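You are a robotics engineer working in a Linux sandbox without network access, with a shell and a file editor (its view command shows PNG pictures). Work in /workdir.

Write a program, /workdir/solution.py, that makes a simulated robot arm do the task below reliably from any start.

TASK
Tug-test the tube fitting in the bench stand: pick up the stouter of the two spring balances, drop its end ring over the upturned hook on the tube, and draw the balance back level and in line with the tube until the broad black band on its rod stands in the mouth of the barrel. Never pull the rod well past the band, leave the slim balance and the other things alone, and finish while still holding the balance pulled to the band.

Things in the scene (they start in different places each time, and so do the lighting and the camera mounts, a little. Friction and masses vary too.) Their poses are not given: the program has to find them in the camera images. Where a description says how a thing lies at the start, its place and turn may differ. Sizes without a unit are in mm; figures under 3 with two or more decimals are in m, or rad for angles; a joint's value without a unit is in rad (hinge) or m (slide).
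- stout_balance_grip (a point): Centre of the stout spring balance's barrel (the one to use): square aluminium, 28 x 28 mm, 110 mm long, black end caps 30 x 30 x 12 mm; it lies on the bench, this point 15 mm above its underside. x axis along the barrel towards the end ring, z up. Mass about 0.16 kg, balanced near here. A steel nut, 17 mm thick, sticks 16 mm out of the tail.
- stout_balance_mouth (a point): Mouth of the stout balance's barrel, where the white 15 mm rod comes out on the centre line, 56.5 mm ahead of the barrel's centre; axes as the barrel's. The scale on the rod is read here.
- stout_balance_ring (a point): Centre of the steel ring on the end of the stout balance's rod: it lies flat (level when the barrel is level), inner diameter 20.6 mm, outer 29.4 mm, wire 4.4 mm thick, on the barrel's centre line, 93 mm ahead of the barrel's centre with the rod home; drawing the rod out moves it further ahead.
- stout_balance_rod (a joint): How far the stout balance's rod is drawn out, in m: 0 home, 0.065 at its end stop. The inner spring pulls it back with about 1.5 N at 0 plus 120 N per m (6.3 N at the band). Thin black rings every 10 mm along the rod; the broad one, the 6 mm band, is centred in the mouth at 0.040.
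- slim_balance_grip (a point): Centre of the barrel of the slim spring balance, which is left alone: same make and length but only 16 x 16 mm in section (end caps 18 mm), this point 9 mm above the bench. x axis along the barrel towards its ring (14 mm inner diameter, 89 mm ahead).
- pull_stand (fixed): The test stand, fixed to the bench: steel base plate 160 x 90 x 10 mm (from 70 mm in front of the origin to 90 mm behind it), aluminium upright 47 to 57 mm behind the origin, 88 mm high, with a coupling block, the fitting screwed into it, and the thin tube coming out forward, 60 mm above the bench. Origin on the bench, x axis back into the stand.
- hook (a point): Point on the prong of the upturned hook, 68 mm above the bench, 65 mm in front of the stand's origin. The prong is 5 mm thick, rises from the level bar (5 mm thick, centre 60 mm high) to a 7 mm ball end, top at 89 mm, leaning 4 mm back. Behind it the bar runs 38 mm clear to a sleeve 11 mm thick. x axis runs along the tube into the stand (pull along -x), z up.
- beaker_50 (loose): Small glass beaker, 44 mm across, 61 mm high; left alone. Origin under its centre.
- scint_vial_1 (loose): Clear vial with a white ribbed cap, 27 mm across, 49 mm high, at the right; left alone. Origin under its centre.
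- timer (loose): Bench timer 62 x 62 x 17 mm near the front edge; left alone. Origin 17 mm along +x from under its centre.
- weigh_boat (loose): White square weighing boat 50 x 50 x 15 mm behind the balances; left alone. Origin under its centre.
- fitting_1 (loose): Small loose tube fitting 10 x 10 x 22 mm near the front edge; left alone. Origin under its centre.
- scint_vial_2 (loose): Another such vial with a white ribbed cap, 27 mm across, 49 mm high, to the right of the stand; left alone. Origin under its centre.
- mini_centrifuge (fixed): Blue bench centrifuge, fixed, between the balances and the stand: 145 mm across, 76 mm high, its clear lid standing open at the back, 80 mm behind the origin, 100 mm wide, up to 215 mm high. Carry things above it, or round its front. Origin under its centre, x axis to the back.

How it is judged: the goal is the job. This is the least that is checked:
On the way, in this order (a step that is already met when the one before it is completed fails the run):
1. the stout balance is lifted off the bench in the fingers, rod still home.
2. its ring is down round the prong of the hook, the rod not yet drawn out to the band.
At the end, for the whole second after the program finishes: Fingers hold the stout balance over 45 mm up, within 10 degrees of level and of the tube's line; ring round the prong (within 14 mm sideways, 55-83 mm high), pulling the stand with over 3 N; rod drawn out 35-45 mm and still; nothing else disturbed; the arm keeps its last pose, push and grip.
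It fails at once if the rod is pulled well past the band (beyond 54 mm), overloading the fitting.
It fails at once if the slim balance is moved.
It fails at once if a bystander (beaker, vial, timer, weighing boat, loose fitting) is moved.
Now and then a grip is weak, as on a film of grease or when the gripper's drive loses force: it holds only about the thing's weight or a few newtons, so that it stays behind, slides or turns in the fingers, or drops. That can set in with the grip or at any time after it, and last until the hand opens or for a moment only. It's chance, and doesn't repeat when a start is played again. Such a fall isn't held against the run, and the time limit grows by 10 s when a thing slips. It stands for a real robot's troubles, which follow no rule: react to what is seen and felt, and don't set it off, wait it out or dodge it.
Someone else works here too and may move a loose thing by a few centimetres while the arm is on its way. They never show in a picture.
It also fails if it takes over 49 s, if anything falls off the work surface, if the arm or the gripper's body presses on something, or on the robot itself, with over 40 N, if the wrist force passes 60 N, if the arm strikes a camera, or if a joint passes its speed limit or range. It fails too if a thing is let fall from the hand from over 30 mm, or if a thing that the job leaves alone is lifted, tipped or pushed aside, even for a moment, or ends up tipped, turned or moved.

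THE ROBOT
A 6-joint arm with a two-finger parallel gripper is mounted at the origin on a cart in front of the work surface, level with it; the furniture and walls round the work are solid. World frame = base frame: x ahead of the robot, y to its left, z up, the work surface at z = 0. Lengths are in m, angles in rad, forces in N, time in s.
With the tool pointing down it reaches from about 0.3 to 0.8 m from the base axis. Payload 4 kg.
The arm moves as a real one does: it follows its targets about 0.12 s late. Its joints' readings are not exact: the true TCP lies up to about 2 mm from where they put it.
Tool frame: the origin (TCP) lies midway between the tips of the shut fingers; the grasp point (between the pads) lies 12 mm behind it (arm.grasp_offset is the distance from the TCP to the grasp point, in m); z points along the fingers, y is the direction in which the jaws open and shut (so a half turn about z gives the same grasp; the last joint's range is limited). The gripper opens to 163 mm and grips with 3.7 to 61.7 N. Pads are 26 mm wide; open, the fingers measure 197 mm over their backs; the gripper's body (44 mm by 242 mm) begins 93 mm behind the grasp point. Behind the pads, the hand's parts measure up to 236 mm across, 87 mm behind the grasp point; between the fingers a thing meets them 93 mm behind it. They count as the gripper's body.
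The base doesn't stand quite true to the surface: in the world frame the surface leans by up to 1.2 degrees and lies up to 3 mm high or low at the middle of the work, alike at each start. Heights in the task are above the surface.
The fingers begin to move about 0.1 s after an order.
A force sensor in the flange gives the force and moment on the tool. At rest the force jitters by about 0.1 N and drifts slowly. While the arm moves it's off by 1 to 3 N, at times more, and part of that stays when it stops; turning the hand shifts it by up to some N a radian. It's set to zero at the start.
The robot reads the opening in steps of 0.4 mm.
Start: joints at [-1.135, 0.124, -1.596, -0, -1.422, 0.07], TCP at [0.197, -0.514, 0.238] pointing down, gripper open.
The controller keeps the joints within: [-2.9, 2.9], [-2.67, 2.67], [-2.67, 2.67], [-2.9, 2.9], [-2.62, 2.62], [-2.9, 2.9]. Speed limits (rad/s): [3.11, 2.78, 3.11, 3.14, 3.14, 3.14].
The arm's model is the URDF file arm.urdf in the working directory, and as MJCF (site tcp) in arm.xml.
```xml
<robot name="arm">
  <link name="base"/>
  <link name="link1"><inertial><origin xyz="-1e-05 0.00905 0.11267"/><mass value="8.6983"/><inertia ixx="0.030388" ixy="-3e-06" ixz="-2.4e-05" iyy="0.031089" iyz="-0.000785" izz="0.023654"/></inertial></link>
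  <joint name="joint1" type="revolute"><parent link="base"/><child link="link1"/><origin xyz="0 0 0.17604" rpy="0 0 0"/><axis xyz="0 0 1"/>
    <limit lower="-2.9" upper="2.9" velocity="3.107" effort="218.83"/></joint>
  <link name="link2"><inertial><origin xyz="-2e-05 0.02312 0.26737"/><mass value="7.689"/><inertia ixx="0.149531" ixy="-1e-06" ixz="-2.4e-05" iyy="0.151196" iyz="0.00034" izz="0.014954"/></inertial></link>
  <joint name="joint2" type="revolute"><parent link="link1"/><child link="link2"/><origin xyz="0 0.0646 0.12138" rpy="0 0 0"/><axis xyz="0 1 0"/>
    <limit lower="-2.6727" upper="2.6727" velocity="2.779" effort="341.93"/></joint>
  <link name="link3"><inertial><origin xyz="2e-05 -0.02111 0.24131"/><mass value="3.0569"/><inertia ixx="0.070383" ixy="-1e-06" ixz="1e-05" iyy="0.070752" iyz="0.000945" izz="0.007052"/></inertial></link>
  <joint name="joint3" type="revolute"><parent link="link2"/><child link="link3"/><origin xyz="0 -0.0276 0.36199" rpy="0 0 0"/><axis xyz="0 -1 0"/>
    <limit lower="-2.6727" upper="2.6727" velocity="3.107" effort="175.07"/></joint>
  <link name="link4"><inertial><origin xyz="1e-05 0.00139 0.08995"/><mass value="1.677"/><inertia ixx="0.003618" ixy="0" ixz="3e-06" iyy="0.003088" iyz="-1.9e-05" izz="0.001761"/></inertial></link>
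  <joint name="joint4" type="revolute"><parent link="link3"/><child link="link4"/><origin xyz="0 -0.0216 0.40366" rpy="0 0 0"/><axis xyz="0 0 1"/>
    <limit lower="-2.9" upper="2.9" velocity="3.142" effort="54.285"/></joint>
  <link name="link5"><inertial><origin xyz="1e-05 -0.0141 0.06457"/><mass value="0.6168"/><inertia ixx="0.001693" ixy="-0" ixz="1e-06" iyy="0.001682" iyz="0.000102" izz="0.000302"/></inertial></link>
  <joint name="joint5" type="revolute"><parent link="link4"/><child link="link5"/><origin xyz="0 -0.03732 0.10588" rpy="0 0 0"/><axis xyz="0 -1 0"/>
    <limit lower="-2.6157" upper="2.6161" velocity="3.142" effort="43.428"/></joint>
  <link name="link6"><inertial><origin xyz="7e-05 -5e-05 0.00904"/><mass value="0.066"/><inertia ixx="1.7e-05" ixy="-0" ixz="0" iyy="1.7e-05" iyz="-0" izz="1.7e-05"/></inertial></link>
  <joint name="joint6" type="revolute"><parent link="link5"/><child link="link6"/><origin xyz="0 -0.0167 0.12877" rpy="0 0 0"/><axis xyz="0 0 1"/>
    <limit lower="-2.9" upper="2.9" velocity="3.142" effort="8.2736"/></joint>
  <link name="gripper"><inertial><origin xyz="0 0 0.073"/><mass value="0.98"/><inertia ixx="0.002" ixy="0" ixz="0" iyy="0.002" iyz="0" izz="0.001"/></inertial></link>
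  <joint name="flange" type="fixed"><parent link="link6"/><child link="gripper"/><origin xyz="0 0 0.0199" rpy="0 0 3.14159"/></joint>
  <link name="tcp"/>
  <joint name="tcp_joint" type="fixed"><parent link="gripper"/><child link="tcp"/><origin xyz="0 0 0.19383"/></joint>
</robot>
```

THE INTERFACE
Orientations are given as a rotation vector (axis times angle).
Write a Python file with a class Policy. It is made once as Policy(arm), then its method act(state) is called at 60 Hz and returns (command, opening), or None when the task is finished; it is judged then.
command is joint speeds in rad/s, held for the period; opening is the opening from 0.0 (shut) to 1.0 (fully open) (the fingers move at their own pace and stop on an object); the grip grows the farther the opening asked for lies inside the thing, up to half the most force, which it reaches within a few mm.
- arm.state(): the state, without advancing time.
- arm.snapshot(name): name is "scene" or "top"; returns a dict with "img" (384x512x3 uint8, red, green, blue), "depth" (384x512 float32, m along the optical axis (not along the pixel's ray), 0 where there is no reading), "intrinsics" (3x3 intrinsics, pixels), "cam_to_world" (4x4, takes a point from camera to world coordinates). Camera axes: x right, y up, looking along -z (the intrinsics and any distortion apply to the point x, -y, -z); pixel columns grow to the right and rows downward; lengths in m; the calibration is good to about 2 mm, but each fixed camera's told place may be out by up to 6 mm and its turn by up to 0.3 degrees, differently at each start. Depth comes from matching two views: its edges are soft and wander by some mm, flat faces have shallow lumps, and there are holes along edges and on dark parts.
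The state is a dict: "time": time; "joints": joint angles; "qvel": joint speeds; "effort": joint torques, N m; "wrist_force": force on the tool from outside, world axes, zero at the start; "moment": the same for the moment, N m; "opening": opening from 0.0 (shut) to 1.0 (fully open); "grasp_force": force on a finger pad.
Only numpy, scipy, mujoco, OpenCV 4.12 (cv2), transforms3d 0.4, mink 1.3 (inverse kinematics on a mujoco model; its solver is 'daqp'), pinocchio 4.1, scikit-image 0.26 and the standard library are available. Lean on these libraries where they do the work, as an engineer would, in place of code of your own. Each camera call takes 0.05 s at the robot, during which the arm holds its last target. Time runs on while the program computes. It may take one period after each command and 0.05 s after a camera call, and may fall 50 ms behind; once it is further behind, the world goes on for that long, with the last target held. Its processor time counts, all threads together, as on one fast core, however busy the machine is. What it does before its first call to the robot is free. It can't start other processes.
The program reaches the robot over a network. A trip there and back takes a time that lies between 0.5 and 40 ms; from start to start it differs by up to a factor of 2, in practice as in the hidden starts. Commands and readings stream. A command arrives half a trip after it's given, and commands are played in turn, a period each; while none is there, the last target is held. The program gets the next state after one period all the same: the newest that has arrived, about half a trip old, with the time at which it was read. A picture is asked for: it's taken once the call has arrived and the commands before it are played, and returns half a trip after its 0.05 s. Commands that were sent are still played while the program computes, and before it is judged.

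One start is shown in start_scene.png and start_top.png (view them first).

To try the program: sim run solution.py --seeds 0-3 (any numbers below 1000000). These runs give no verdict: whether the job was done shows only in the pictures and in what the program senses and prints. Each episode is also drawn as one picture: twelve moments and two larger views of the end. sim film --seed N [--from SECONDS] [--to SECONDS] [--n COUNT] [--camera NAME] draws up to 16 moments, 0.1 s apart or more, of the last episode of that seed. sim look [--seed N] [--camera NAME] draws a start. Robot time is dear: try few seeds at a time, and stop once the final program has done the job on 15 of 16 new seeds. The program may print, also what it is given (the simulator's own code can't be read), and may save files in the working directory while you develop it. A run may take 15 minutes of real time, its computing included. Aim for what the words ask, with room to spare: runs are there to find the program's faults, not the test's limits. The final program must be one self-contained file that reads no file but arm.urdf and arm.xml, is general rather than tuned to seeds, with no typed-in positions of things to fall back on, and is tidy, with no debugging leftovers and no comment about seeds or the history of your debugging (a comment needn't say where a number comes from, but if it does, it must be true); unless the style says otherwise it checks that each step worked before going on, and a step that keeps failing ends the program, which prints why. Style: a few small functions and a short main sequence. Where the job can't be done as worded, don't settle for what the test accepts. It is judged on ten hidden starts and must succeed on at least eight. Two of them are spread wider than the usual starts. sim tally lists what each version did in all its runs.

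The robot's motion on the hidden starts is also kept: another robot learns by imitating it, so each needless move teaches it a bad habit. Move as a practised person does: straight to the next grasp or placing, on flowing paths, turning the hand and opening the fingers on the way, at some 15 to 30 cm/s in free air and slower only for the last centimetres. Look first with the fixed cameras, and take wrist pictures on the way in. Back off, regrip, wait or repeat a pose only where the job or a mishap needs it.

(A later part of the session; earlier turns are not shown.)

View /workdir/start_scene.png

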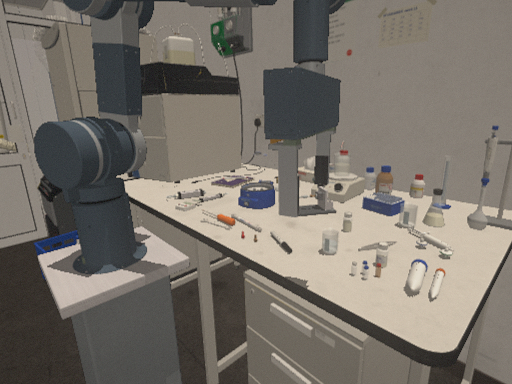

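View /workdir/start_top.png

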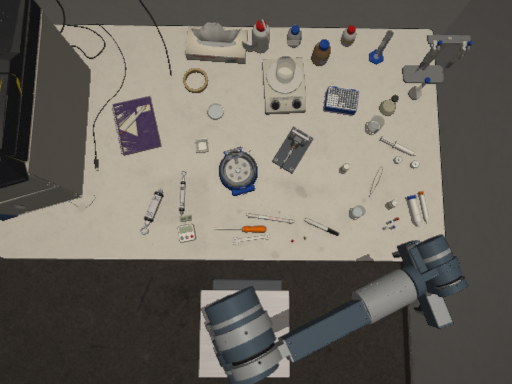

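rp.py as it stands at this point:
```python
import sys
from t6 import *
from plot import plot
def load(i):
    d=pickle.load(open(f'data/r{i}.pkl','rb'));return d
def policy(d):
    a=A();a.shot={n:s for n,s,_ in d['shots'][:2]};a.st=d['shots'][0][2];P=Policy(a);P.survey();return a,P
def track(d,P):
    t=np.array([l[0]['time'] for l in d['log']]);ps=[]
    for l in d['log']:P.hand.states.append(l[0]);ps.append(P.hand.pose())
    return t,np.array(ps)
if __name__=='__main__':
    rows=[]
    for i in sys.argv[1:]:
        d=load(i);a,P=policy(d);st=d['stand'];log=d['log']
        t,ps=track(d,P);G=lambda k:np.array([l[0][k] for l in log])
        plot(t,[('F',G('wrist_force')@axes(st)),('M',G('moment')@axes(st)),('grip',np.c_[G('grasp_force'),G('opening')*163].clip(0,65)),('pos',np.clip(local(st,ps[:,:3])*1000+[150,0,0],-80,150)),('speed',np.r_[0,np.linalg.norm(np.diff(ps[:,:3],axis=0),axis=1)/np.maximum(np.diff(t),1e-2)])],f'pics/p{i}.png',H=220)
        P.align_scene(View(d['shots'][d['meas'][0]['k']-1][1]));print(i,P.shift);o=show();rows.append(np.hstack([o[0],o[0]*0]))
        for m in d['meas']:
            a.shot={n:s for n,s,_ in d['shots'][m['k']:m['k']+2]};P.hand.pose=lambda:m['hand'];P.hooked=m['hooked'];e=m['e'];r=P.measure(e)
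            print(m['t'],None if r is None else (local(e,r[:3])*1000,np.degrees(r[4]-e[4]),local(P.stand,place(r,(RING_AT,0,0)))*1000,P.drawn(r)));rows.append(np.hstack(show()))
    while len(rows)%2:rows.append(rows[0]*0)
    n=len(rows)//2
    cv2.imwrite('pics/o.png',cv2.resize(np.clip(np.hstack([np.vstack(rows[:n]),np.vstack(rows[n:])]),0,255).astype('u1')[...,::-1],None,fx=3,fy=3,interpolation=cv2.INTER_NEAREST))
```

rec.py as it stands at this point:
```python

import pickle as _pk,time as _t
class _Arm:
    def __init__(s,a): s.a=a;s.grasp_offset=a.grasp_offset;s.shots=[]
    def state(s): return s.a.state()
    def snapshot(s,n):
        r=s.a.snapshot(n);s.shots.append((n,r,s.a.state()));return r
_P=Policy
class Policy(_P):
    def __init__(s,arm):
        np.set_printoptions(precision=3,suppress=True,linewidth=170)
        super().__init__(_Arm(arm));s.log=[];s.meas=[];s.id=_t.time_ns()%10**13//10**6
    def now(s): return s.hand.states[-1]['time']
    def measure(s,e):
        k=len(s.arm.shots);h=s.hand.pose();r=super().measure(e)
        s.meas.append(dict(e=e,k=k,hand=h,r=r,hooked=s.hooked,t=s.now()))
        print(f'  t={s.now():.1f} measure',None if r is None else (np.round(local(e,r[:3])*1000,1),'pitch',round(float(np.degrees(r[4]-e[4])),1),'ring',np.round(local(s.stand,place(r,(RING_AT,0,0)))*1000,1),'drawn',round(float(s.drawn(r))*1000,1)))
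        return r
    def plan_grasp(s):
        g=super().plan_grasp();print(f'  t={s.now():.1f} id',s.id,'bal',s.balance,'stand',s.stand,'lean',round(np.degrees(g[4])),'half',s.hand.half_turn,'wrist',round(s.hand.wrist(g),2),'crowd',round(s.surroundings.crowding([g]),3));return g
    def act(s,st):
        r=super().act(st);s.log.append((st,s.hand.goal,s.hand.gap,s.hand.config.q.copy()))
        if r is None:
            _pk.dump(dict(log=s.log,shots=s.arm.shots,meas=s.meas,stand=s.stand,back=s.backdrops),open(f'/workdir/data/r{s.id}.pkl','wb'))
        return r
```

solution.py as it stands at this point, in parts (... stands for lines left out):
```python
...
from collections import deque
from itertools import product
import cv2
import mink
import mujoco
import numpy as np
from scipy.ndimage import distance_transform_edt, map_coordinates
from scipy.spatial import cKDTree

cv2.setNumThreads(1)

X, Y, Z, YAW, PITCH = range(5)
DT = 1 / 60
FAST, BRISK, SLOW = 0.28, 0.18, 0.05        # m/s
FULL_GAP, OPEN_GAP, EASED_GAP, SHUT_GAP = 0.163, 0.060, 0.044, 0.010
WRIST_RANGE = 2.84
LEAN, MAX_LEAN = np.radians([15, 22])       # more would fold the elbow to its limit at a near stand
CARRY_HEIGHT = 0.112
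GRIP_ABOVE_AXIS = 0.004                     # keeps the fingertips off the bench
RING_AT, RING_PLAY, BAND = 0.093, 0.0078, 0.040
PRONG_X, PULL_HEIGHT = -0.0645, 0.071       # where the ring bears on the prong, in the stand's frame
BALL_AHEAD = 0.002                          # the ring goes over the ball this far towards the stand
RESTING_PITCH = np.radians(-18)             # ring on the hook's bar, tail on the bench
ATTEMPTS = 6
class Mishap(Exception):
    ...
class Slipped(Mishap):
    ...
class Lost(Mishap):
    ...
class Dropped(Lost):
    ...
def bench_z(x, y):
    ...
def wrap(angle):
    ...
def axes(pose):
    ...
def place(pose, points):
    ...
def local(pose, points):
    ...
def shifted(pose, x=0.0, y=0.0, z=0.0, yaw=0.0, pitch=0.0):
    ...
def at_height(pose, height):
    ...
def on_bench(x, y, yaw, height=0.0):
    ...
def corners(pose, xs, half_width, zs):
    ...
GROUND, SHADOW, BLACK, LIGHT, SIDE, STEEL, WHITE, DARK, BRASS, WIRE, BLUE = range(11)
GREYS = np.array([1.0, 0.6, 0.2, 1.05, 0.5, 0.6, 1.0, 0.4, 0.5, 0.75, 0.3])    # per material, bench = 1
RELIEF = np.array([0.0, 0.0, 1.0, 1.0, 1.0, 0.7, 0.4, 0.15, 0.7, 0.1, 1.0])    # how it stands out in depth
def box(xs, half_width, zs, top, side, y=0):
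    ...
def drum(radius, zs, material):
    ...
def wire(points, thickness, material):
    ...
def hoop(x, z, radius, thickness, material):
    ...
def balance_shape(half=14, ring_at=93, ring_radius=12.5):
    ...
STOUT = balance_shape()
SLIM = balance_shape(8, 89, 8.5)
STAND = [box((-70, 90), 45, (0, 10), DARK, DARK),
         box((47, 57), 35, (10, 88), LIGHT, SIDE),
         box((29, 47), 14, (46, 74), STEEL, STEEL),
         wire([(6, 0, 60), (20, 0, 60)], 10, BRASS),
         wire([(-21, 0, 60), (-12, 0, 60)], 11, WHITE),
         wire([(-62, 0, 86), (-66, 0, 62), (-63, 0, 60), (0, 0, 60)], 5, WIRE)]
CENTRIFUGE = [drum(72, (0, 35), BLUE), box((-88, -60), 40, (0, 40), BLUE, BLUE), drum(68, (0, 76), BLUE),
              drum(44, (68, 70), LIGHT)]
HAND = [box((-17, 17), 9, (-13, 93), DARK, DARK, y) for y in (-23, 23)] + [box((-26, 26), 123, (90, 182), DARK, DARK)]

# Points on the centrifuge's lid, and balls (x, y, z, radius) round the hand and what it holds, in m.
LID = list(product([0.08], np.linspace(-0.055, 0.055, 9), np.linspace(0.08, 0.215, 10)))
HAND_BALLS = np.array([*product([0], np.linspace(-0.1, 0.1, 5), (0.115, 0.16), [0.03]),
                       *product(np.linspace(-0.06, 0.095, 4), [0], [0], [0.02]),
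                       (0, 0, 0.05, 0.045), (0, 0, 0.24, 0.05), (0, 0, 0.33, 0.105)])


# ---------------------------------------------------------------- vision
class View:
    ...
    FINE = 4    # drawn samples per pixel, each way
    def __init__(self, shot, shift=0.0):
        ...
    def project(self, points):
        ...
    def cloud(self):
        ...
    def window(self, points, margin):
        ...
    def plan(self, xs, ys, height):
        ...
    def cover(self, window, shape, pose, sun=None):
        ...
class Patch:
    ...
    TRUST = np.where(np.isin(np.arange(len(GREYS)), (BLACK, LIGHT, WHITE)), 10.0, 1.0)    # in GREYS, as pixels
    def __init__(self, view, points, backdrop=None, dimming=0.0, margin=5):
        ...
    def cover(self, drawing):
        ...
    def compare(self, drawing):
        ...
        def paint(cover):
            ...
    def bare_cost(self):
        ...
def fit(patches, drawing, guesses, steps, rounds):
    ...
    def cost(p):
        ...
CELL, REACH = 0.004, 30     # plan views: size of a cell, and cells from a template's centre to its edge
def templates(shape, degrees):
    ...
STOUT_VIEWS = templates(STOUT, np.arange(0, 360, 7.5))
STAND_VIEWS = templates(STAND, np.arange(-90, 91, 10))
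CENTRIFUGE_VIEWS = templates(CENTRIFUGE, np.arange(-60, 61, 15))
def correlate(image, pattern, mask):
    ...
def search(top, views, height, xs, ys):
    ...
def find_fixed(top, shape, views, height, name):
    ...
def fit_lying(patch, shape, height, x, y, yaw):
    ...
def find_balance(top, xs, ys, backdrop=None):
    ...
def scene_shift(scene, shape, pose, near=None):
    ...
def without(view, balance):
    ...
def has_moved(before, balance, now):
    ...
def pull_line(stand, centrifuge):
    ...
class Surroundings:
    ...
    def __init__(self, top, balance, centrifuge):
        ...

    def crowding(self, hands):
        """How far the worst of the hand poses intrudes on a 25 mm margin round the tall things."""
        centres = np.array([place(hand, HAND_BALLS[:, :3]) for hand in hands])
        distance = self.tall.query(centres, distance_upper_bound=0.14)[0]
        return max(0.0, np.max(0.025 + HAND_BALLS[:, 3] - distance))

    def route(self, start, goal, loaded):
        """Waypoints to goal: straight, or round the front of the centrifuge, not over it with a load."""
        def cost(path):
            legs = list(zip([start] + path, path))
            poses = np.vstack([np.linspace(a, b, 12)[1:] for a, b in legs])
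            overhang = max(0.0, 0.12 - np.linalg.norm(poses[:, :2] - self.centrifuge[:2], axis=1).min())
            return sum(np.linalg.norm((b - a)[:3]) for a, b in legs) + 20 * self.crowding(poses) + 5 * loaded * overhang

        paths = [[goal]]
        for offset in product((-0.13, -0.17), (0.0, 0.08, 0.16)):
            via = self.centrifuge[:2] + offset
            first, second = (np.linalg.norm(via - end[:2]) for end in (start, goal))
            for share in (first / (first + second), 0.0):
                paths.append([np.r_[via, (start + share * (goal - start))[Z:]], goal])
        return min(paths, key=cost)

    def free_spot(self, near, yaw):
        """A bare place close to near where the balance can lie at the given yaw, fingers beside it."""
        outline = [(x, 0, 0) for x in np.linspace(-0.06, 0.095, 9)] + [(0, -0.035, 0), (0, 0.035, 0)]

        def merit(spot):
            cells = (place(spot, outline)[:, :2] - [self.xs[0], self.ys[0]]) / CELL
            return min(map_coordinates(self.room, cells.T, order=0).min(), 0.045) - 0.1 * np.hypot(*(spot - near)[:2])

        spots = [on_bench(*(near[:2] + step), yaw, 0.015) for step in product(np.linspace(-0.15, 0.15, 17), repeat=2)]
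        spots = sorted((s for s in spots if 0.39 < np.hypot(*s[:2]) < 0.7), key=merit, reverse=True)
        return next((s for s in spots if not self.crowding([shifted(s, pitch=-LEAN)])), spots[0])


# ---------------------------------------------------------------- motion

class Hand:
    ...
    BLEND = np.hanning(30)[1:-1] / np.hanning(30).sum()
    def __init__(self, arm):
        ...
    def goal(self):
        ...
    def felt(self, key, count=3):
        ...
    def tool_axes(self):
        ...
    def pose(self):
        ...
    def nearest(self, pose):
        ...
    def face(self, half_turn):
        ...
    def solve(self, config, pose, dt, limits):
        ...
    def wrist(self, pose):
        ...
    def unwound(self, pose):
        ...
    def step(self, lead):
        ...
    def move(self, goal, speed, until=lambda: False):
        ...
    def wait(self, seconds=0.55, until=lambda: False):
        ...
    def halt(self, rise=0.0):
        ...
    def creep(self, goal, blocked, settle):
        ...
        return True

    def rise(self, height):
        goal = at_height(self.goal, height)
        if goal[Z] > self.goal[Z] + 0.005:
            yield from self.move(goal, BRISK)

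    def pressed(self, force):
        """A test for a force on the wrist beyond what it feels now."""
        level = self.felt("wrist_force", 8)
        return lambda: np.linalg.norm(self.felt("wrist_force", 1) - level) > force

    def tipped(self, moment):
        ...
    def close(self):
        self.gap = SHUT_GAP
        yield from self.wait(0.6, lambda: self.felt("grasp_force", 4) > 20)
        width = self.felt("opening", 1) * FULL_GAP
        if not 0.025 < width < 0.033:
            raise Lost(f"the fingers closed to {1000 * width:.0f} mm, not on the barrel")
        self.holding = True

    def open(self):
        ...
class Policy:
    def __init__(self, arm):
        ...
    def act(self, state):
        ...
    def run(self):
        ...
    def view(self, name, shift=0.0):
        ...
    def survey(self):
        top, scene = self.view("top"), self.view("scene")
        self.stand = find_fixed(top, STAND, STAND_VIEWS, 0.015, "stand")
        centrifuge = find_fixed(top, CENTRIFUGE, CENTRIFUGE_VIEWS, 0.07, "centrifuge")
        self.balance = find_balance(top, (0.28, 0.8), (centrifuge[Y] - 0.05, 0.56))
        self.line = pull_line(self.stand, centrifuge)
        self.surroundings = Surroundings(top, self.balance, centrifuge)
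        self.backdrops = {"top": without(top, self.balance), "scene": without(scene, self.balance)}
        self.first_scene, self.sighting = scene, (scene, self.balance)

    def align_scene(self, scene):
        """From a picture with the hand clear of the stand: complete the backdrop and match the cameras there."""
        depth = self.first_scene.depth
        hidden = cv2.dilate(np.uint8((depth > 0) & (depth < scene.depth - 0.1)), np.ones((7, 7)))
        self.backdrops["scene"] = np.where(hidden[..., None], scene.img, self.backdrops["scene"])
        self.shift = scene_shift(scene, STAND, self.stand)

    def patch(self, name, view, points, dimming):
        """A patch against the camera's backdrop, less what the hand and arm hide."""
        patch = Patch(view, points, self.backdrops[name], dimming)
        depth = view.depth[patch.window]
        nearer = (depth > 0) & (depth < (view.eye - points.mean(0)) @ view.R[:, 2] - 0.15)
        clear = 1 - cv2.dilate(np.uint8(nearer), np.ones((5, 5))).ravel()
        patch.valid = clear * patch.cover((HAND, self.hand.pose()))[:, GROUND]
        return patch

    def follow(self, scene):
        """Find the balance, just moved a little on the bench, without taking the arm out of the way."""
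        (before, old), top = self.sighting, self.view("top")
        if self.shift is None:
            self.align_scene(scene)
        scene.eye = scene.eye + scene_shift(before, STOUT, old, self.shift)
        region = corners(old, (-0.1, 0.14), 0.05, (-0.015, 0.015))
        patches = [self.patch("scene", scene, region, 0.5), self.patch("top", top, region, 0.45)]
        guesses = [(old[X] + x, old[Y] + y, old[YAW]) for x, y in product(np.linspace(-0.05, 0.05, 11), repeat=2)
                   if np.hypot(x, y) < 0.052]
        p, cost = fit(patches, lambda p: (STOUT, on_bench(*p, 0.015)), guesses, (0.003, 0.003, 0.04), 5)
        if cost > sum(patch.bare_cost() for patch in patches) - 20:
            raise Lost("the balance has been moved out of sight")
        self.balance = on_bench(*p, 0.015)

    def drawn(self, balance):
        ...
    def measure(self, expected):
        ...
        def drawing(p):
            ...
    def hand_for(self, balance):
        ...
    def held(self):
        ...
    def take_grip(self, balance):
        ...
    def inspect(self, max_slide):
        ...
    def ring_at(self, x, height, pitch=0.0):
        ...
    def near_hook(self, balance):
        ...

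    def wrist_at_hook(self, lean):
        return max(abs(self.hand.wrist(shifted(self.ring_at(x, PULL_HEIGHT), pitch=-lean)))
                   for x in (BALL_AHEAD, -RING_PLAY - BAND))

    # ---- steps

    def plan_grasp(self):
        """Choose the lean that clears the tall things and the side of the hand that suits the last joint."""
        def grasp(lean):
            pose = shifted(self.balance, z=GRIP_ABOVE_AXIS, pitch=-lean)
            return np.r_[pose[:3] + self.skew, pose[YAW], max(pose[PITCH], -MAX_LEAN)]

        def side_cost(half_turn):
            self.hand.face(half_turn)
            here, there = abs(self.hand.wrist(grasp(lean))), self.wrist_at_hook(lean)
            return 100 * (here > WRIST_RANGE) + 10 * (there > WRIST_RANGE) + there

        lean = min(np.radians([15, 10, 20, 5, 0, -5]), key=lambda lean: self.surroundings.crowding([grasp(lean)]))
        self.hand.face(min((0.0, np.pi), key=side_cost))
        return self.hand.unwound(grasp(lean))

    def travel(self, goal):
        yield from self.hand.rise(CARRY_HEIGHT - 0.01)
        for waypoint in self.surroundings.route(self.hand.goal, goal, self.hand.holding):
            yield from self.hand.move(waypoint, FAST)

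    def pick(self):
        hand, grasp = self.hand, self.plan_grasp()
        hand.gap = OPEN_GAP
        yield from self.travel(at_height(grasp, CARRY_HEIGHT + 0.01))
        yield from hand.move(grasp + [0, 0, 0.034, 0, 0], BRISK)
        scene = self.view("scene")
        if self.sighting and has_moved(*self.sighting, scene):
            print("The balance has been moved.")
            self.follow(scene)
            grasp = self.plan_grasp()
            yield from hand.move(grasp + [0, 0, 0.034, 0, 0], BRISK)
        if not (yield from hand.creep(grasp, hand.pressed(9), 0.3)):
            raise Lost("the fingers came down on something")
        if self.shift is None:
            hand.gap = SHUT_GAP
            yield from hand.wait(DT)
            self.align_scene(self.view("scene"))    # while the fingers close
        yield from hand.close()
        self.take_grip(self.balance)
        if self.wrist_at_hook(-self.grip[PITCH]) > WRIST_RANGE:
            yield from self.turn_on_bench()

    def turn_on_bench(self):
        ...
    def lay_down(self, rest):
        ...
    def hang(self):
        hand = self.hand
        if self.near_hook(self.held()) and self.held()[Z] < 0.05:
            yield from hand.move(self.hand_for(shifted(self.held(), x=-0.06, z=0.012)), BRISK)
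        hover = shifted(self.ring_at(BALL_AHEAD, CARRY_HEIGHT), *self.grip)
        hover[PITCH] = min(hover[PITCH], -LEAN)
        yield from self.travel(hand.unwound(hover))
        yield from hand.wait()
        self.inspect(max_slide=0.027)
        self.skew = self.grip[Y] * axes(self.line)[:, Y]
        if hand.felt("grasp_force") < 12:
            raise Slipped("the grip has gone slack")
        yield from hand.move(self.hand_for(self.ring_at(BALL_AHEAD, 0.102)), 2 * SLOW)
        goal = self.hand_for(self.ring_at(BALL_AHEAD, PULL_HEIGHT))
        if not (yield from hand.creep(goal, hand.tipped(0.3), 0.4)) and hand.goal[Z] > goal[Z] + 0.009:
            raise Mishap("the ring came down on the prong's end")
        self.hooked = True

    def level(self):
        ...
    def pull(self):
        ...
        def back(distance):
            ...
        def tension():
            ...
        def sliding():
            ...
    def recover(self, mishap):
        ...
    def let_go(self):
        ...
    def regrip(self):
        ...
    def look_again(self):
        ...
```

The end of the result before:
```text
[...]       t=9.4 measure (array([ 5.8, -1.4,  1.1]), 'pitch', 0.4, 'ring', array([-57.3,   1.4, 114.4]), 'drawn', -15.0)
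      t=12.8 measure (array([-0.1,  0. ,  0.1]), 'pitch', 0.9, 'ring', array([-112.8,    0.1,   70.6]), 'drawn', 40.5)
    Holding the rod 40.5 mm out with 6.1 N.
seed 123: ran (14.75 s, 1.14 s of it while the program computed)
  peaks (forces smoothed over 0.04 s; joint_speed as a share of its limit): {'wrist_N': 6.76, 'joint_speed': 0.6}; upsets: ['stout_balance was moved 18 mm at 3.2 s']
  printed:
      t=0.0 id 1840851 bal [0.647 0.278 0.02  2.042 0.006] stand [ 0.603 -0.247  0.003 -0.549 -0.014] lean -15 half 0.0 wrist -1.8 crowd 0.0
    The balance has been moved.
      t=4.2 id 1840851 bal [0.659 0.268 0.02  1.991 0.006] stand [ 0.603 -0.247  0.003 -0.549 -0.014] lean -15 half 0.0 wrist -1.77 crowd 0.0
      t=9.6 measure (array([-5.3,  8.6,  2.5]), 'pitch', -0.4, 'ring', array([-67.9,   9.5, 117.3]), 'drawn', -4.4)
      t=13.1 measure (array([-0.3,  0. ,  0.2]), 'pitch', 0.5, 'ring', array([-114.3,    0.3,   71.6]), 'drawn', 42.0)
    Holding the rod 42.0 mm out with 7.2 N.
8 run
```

```bash
cd /workdir; sim film --seed 106 --from 3.4 --to 4.0 --n 4 --camera top; sim film --seed 106 --from 3.4 --to 4.0 --n 4 --camera scene; python3 rp.py 1804839 1804758 | grep -v array
```

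```text
picture: /workdir/pics/part_0_106.png
picture: /workdir/pics/part_1_106.png
1804839 [-0.002 -0.001 -0.   ]
    cost [(532, 3671)]
    cost [(1606, 1941), (364, 403)]
    cost [(2538, 2750), (495, 570)]
1804758 [-0. -0. -0.]
    cost [(948, 4089)]
    cost [(1460, 1799), (382, 349)]
    cost [(2157, 2423), (1168, 1222)]
```

View /workdir/pics/part_0_106.png

View /workdir/pics/o.png

View /workdir/pics/p1804839.png

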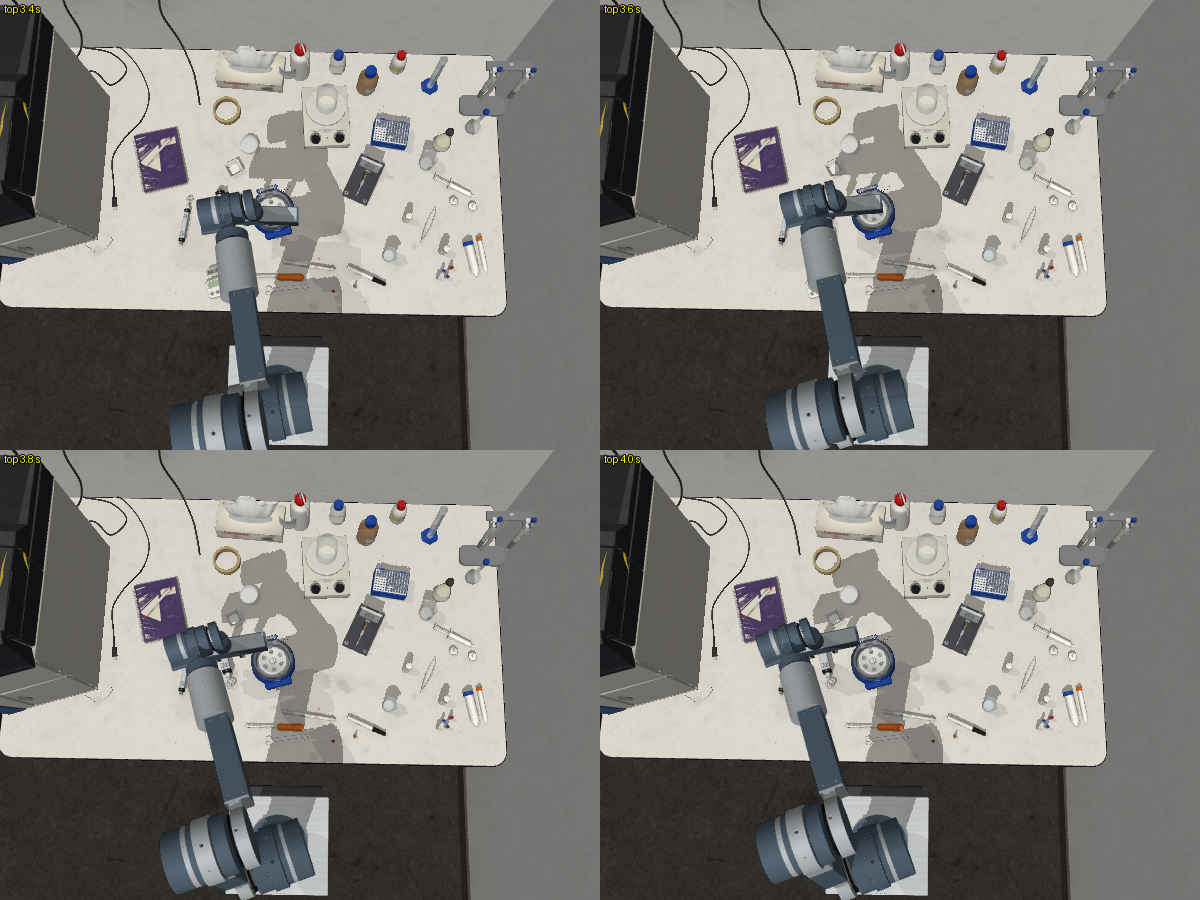

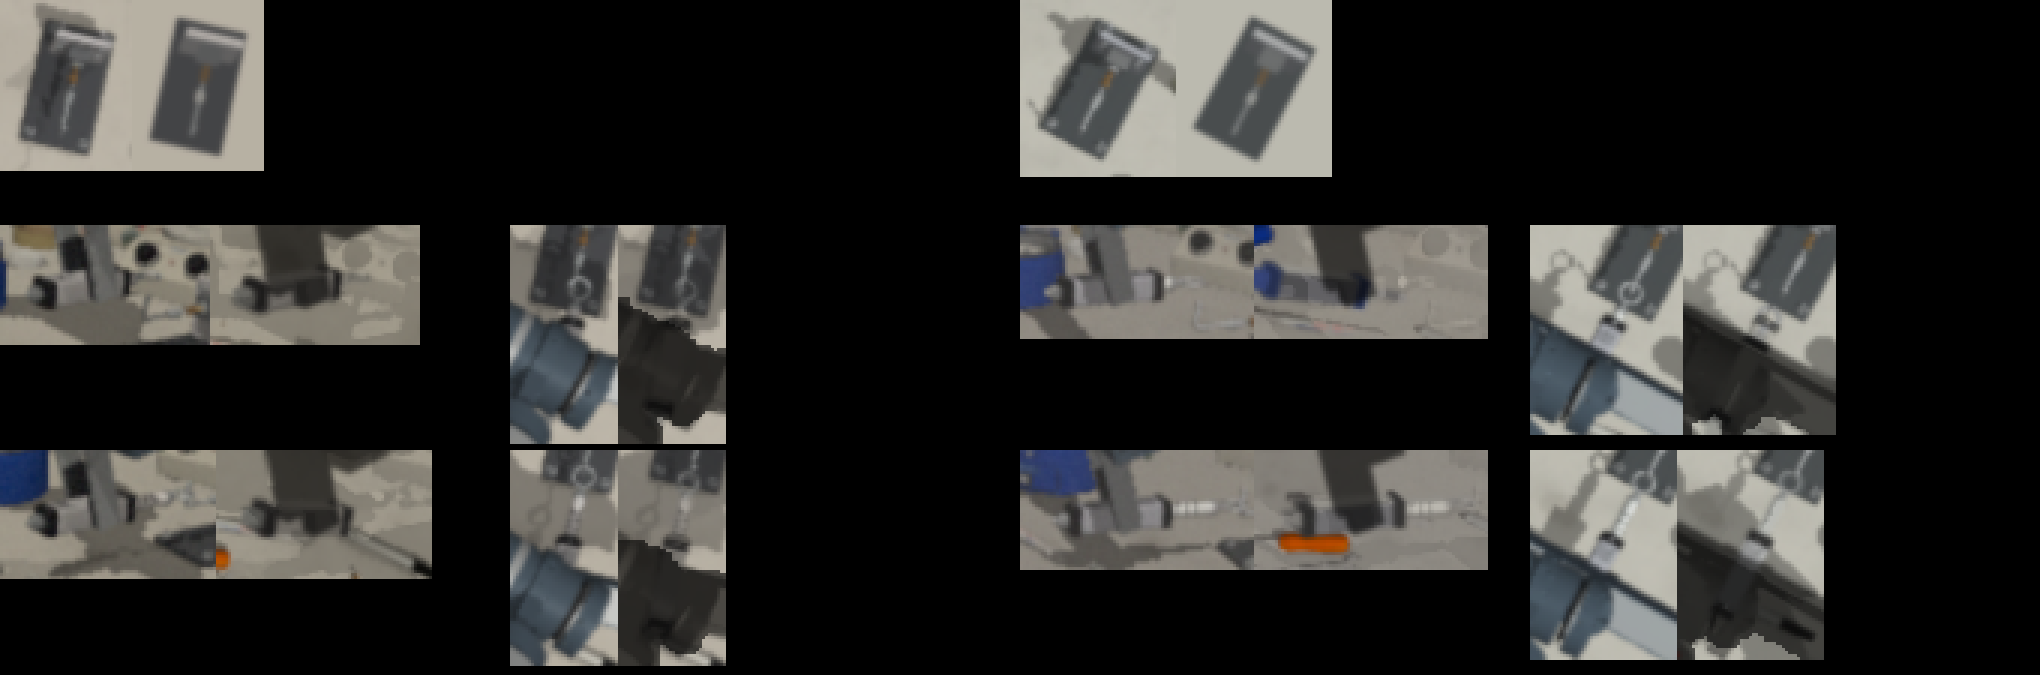

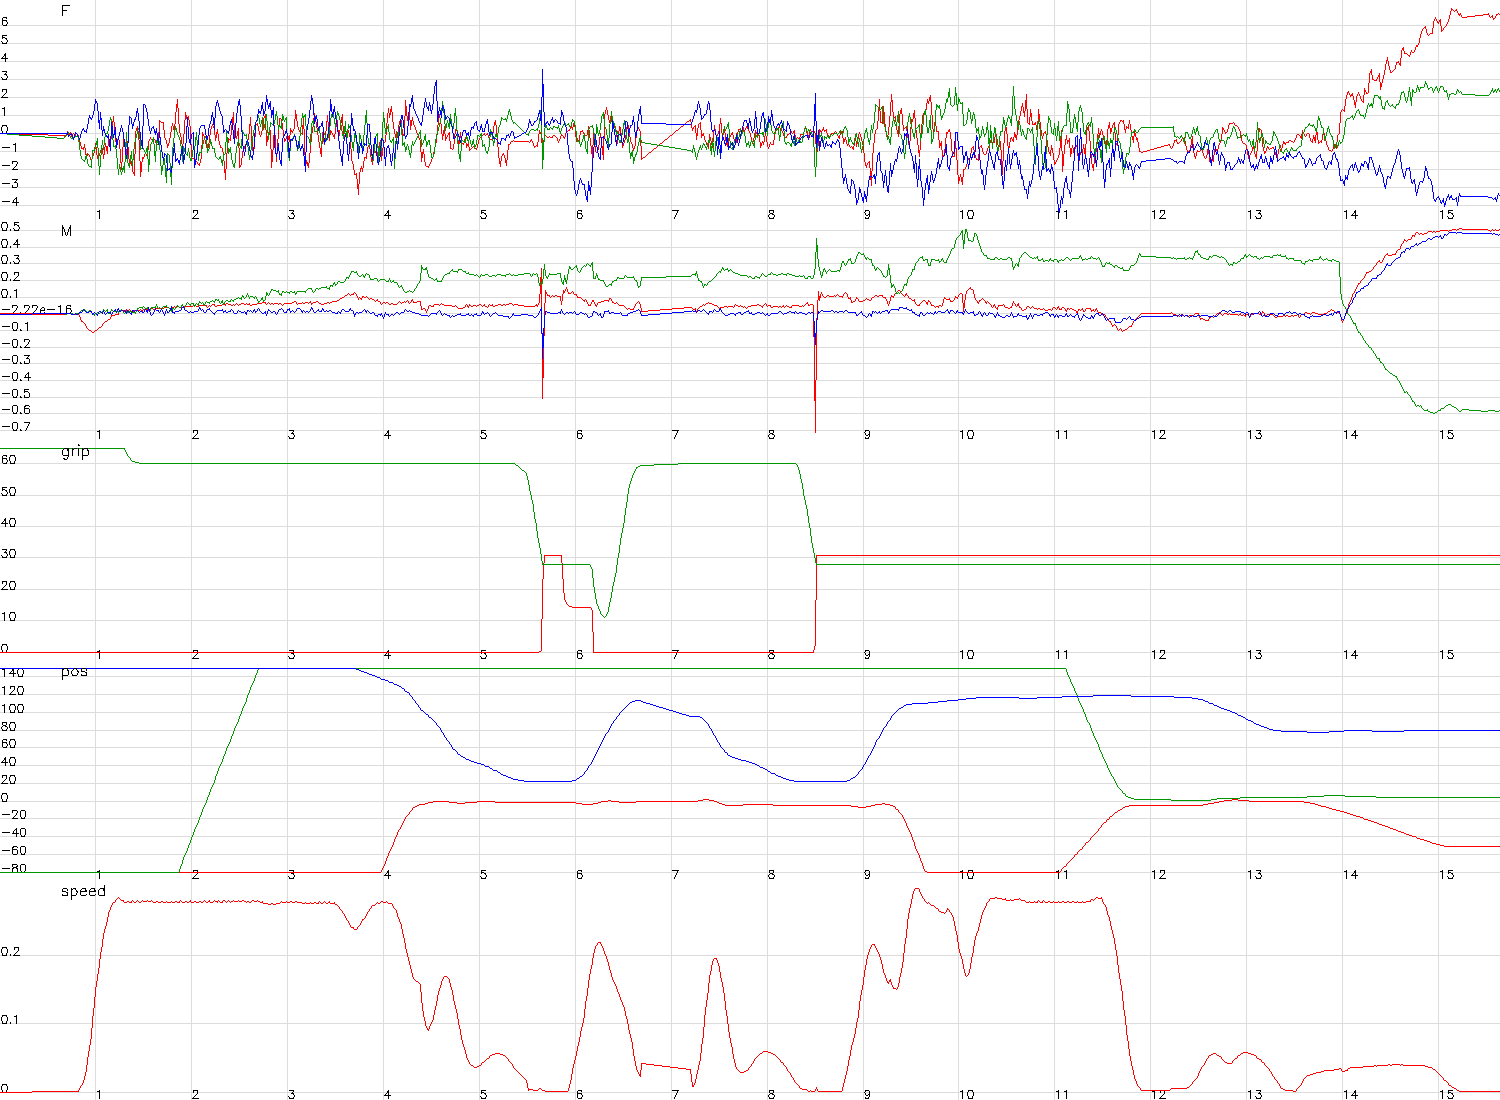

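```bash
cd /workdir; python3 - <<'E'
s=open('solution.py').read()
def rep(a,b):
    global s
    assert s.count(a)>=1,a
    s=s.replace(a,b)
rep("LID = list(product([0.08], np.linspace","LID = list(product((0.072, 0.088), np.linspace")
rep('''        """How far the worst of the hand poses intrudes on a 25 mm margin round the tall things."""''','''        """How far the hand poses, all told, intrude on a 25 mm margin round the tall things."""''')
rep("return max(0.0, np.max(0.025 + HAND_BALLS[:, 3] - distance))","return np.maximum(0.0, np.max(0.025 + HAND_BALLS[:, 3] - distance, axis=1)).sum()")
a=s.index("    def plan_grasp");b=s.index("    def travel")
s=s[:a]+'''    def plan_grasp(self):
        """Choose the grasp that clears the tall things, and the side of the hand that suits the last joint."""
        def grasp_for(lean, along):
            pose = shifted(self.balance, x=along, z=GRIP_ABOVE_AXIS, pitch=-lean)
            return np.r_[pose[:3] + self.skew, pose[YAW], max(pose[PITCH], -MAX_LEAN)]

        def grasp_cost(option):
            lean, along = option
            return 200 * self.surroundings.crowding([grasp_for(*option)]) + abs(lean - LEAN) + 15 * abs(along)

        def side_cost(half_turn):
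            self.hand.face(half_turn)
            here, there = abs(self.hand.wrist(grasp)), self.wrist_at_hook(lean)
            return 100 * (here > WRIST_RANGE) + 10 * (there > WRIST_RANGE) + there

        lean, along = min(product(np.radians(np.arange(-25, 21, 5)), (0.0, -0.016, 0.016)), key=grasp_cost)
        grasp = grasp_for(lean, along)
        if self.surroundings.crowding([grasp]) > 0.02:
            raise Lost("there is no room for the hand where the balance lies")
        self.hand.face(min((0.0, np.pi), key=side_cost))
        return self.hand.unwound(grasp)

'''+s[b:]
rep("hover[PITCH] = min(hover[PITCH], -LEAN)","hover[PITCH] = min(hover[PITCH], np.radians(-11))    # lets the top camera see the ring")
rep('''hand.felt("grasp_force") < 12''','''hand.felt("grasp_force") < FIRM''')
rep("WRIST_RANGE = 2.84\n","FIRM = 22.0                                 # N on a pad; a sound grip gives about 31\nWRIST_RANGE = 2.84\n")
rep('''        self.gap = SHUT_GAP
        yield from self.wait(0.6, lambda: self.felt("grasp_force", 4) > 20)
        width = self.felt("opening", 1) * FULL_GAP
        if not 0.025 < width < 0.033:
            raise Lost(f"the fingers closed to {1000 * width:.0f} mm, not on the barrel")
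        self.holding = True
''','''        """Grip the barrel; a grip that feels slack is opened and taken again."""
        for _ in range(3):
            self.gap = SHUT_GAP
            self.holding = yield from self.wait(0.6, lambda: self.felt("grasp_force", 4) > FIRM)
            width = self.felt("opening", 1) * FULL_GAP
            if not 0.025 < width < 0.033:
                self.holding = False
                raise Lost(f"the fingers closed to {1000 * width:.0f} mm, not on the barrel")
            if self.holding:
                return
            yield from self.open()
        raise Lost("the fingers do not grip firmly")
''')
a=s.index("    def align_scene");b=s.index("    def patch(")
s=s[:a]+'''    def second_look(self, top, scene):
        """With the arm over the balances: rid the backdrops of it and its shadow, and match the cameras."""
        for name, view in (("top", top), ("scene", scene)):
            first, old = self.first_depths[name], self.backdrops[name]
            step = np.where((first > 0) & (view.depth > 0), view.depth - first, 0)
            was_hidden, is_hidden = (cv2.dilate(np.uint8(s > 0.3), np.ones((7, 7)))[..., None] for s in (step, -step))
            self.backdrops[name] = np.where(was_hidden, view.img, np.where(is_hidden, old, np.maximum(old, view.img)))
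        self.shift = scene_shift(scene, STAND, self.stand)

'''+s[b:]
rep("        self.first_scene, self.sighting = scene, (scene, self.balance)\n",'        self.first_depths = {"top": top.depth, "scene": scene.depth}\n        self.sighting = scene, self.balance\n')
rep("self.align_scene(scene)","self.second_look(top, scene)")
rep('self.align_scene(self.view("scene"))','self.second_look(self.view("top"), self.view("scene"))')
open('solution.py','w').write(s)

s=open('rp.py').read()
a=s.index("        P.align_scene");b=s.index("        for m in d['meas']")
s=s[:a]+"        P.backdrops=d['back'];P.shift=d['shift']\n"+s[b:]
open('rp.py','w').write(s)
E
sed -i 's/back=s.backdrops/back=s.backdrops,shift=s.shift/' rec.py
cat > t10.py <<'E'
from rp import *
d=load(993743);a,P=policy(d);rng=np.random.default_rng(0);bad=0;out=[];t0=time.time()
c=P.surroundings.centrifuge;sur=P.surroundings
def test(b):
    P.balance=b;P.hand.face(0.);P.hand.states.append(d['shots'][0][2]);P.hand.halt()
    try:g=P.plan_grasp()
    except Lost: return None
    def worst(s,goal,l):
        p=sur.route(s,goal,l);return max(sur.crowding([q]) for u,v in zip([s]+p,p) for q in np.linspace(u,v,40))
    up=at_height(g,.122);P.grip=np.r_[local(b,g[:3]),0,g[4]-b[4]]
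    hv=shifted(P.ring_at(.002,.112),*P.grip);hv[4]=min(hv[4],-.19)
    return [np.degrees(g[4]),P.grip[0]*1000,1000*max(sur.crowding([q]) for q in np.linspace(g,up,6)),1000*worst(P.hand.goal,up,0),1000*worst(at_height(g,.102),P.hand.unwound(hv),1),P.wrist_at_hook(-P.grip[4])>2.84]
print(c,test(on_bench(.595+c[0]-.58,.191+c[1]-.03,3.411,.015)))
for k in range(400):
    b=on_bench(rng.uniform(.38,.67),rng.uniform(.12,.46),rng.uniform(0,6.28),.015)
    if np.linalg.norm(place(b,[(x,0,0) for x in (-.07,0,.1)])[:,:2]-c[:2],axis=1).min()<.105 or np.hypot(*(b-c)[:2])<.14:continue
    r=test(b)
    if r is None or max(r[2:5])>8:print(b[[0,1,3]],r and np.round(r,1))
    if r:out.append(r)
out=np.array(out);print(len(out),(out[:,0]>-8).mean(),out[:,5].mean())
E
python3 t10.py
```

```text
[ 0.583  0.028  0.004  0.256 -0.018] [np.float64(21.02462265562465), np.float64(-3.855716709811896e-17), np.float64(1.560649154793016), np.float64(0.2735736713069675), np.float64(1.6350225622428425), np.True_]
[0.565 0.212 0.257] [-16.   -0.    0.    8.8   0.    0. ]
[0.58  0.252 0.848] [-15.8   0.    0.   12.3   0.    0. ]
[0.611 0.198 0.327] [24.  16.   0.1 23.9 41.8  0. ]
[0.638 0.197 0.782] [-0.8 -0.   0.  14.9 49.9  0. ]
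[0.654 0.163 5.431] [-15.6   0.    4.1  37.6  39.1   0. ]
[0.669 0.227 1.147] [-15.5  -0.    0.    2.5  14.5   0. ]
[0.63  0.204 0.887] [-0.7  0.   0.  11.8 21.8  0. ]
[0.664 0.321 2.008] [-14.7   0.    0.    8.6   0.1   0. ]
[0.576 0.243 2.072] [-14.6   0.    0.   13.6   0.    0. ]
[0.654 0.188 3.216] [-19.  -16.    0.   19.6  30.9   0. ]
[0.609 0.309 1.397] [-15.3   0.    0.   11.8   0.    0. ]
[0.667 0.21  5.217] [-15.4   0.    0.   38.9  20.    0. ]
[0.552 0.236 1.904] [-14.8   0.    0.    8.7   0.    0. ]
[0.625 0.23  0.972] [-10.7  -0.    0.    6.2  11.5   0. ]
[0.64  0.197 0.205] [19.  16.   0.  18.9 50.8  0. ]
[0.566 0.237 3.515] [-14.   0.   0.  12.   0.   0.]
[0.635 0.291 2.381] [-14.3  -0.    0.    9.2   0.    0. ]
[0.655 0.226 4.751] [-14.9   0.   12.7  41.   14.8   0. ]
[0.612 0.203 0.385] [19.  16.   0.  20.1 37.   0. ]
[0.596 0.188 0.533] [24.1 16.   0.  22.5 24.9  0. ]
[0.617 0.204 5.4  ] [-15.6  -0.    7.   40.8  15.4   0. ]
358 0.08100558659217877 0.002793296089385475
```

```bash
cd /workdir; python3 - <<'E'
s=open('solution.py').read()
def rep(a,b):
    global s
    assert s.count(a)>=1,a
    s=s.replace(a,b)
a=s.index("    def route(");b=s.index("    def free_spot")
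s=s[:a]+'''    def route(self, start, goal, loaded):
        """Waypoints of the shortest clear way to goal; a load goes round the centrifuge rather than over it."""
        def poses(path):
            return np.vstack([np.linspace(a, b, 2 + int(np.linalg.norm((b - a) * [1, 1, 1, 0.12, 0.2]) / 0.02))
                              for a, b in zip([start] + path, path)])

        def length(path):
            points = poses(path)[:, :3]
            overhang = max(0.0, 0.12 - np.linalg.norm(points[:, :2] - self.centrifuge[:2], axis=1).min())
            return np.linalg.norm(np.diff(points, axis=0), axis=1).sum() + 5 * loaded * overhang

        def raised(pose, height):
            return np.r_[pose[:2], max(pose[Z], height), pose[3:]]

        paths = [[goal]]
        for offset in ((-0.13, 0), (-0.17, 0), (-0.13, 0.1), (-0.13, 0.2), (-0.05, 0.26)):
            via = self.centrifuge[:2] + offset
            first, second = (np.linalg.norm(via - end[:2]) for end in (start, goal))
            paths += [[np.r_[via, (start + share * (goal - start))[Z:]], goal] for share in (first / (first + second), 0, 1)]
        for height, path in product((0.18, 0.28), paths[:8]):
            paths.append([raised(start, height), *path] if loaded else
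                         [raised(pose, height) for pose in [start, *path]] + [goal])
        paths.sort(key=length)
        return (next((path for path in paths if self.crowding(poses(path)) < 0.006), None)
                or min(paths, key=lambda path: self.crowding(poses(path))))

'''+s[b:]
rep('''        yield from self.hand.rise(CARRY_HEIGHT - 0.01)
        for waypoint in self.surroundings.route(self.hand.goal, goal, self.hand.holding):
            yield from self.hand.move(waypoint, FAST)
''','''        """Rise clear of the low things, then go to goal."""
        hand = self.hand
        clear = max(hand.goal, at_height(hand.goal, CARRY_HEIGHT - 0.01), key=lambda pose: pose[Z])
        route = self.surroundings.route(clear, goal, hand.holding)
        yield from hand.move(clear, BRISK)
        for waypoint in route:
            yield from hand.move(waypoint, FAST)
''')
a=s.index("    def rise(");b=s.index("    def pressed")
s=s[:a]+s[b:]
open('solution.py','w').write(s)
s=open('t10.py').read()
s=s.replace("p=sur.route(s,goal,l);","t=time.time();p=sur.route(s,goal,l);TT.append(time.time()-t);").replace("bad=0","TT=[]")+"print(np.percentile(TT,[50,90,100]))\n"
open('t10.py','w').write(s)
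E
python3 t10.py
```

```text
[ 0.583  0.028  0.004  0.256 -0.018] [np.float64(21.02462265562465), np.float64(-3.855716709811896e-17), np.float64(1.560649154793016), np.float64(0.2735736713069675), np.float64(1.6350225622428425), np.True_]
[0.655 0.226 4.751] [-14.9   0.   12.7  11.9  12.6   0. ]
358 0.08100558659217877 0.002793296089385475
[0.003 0.008 0.075]
```

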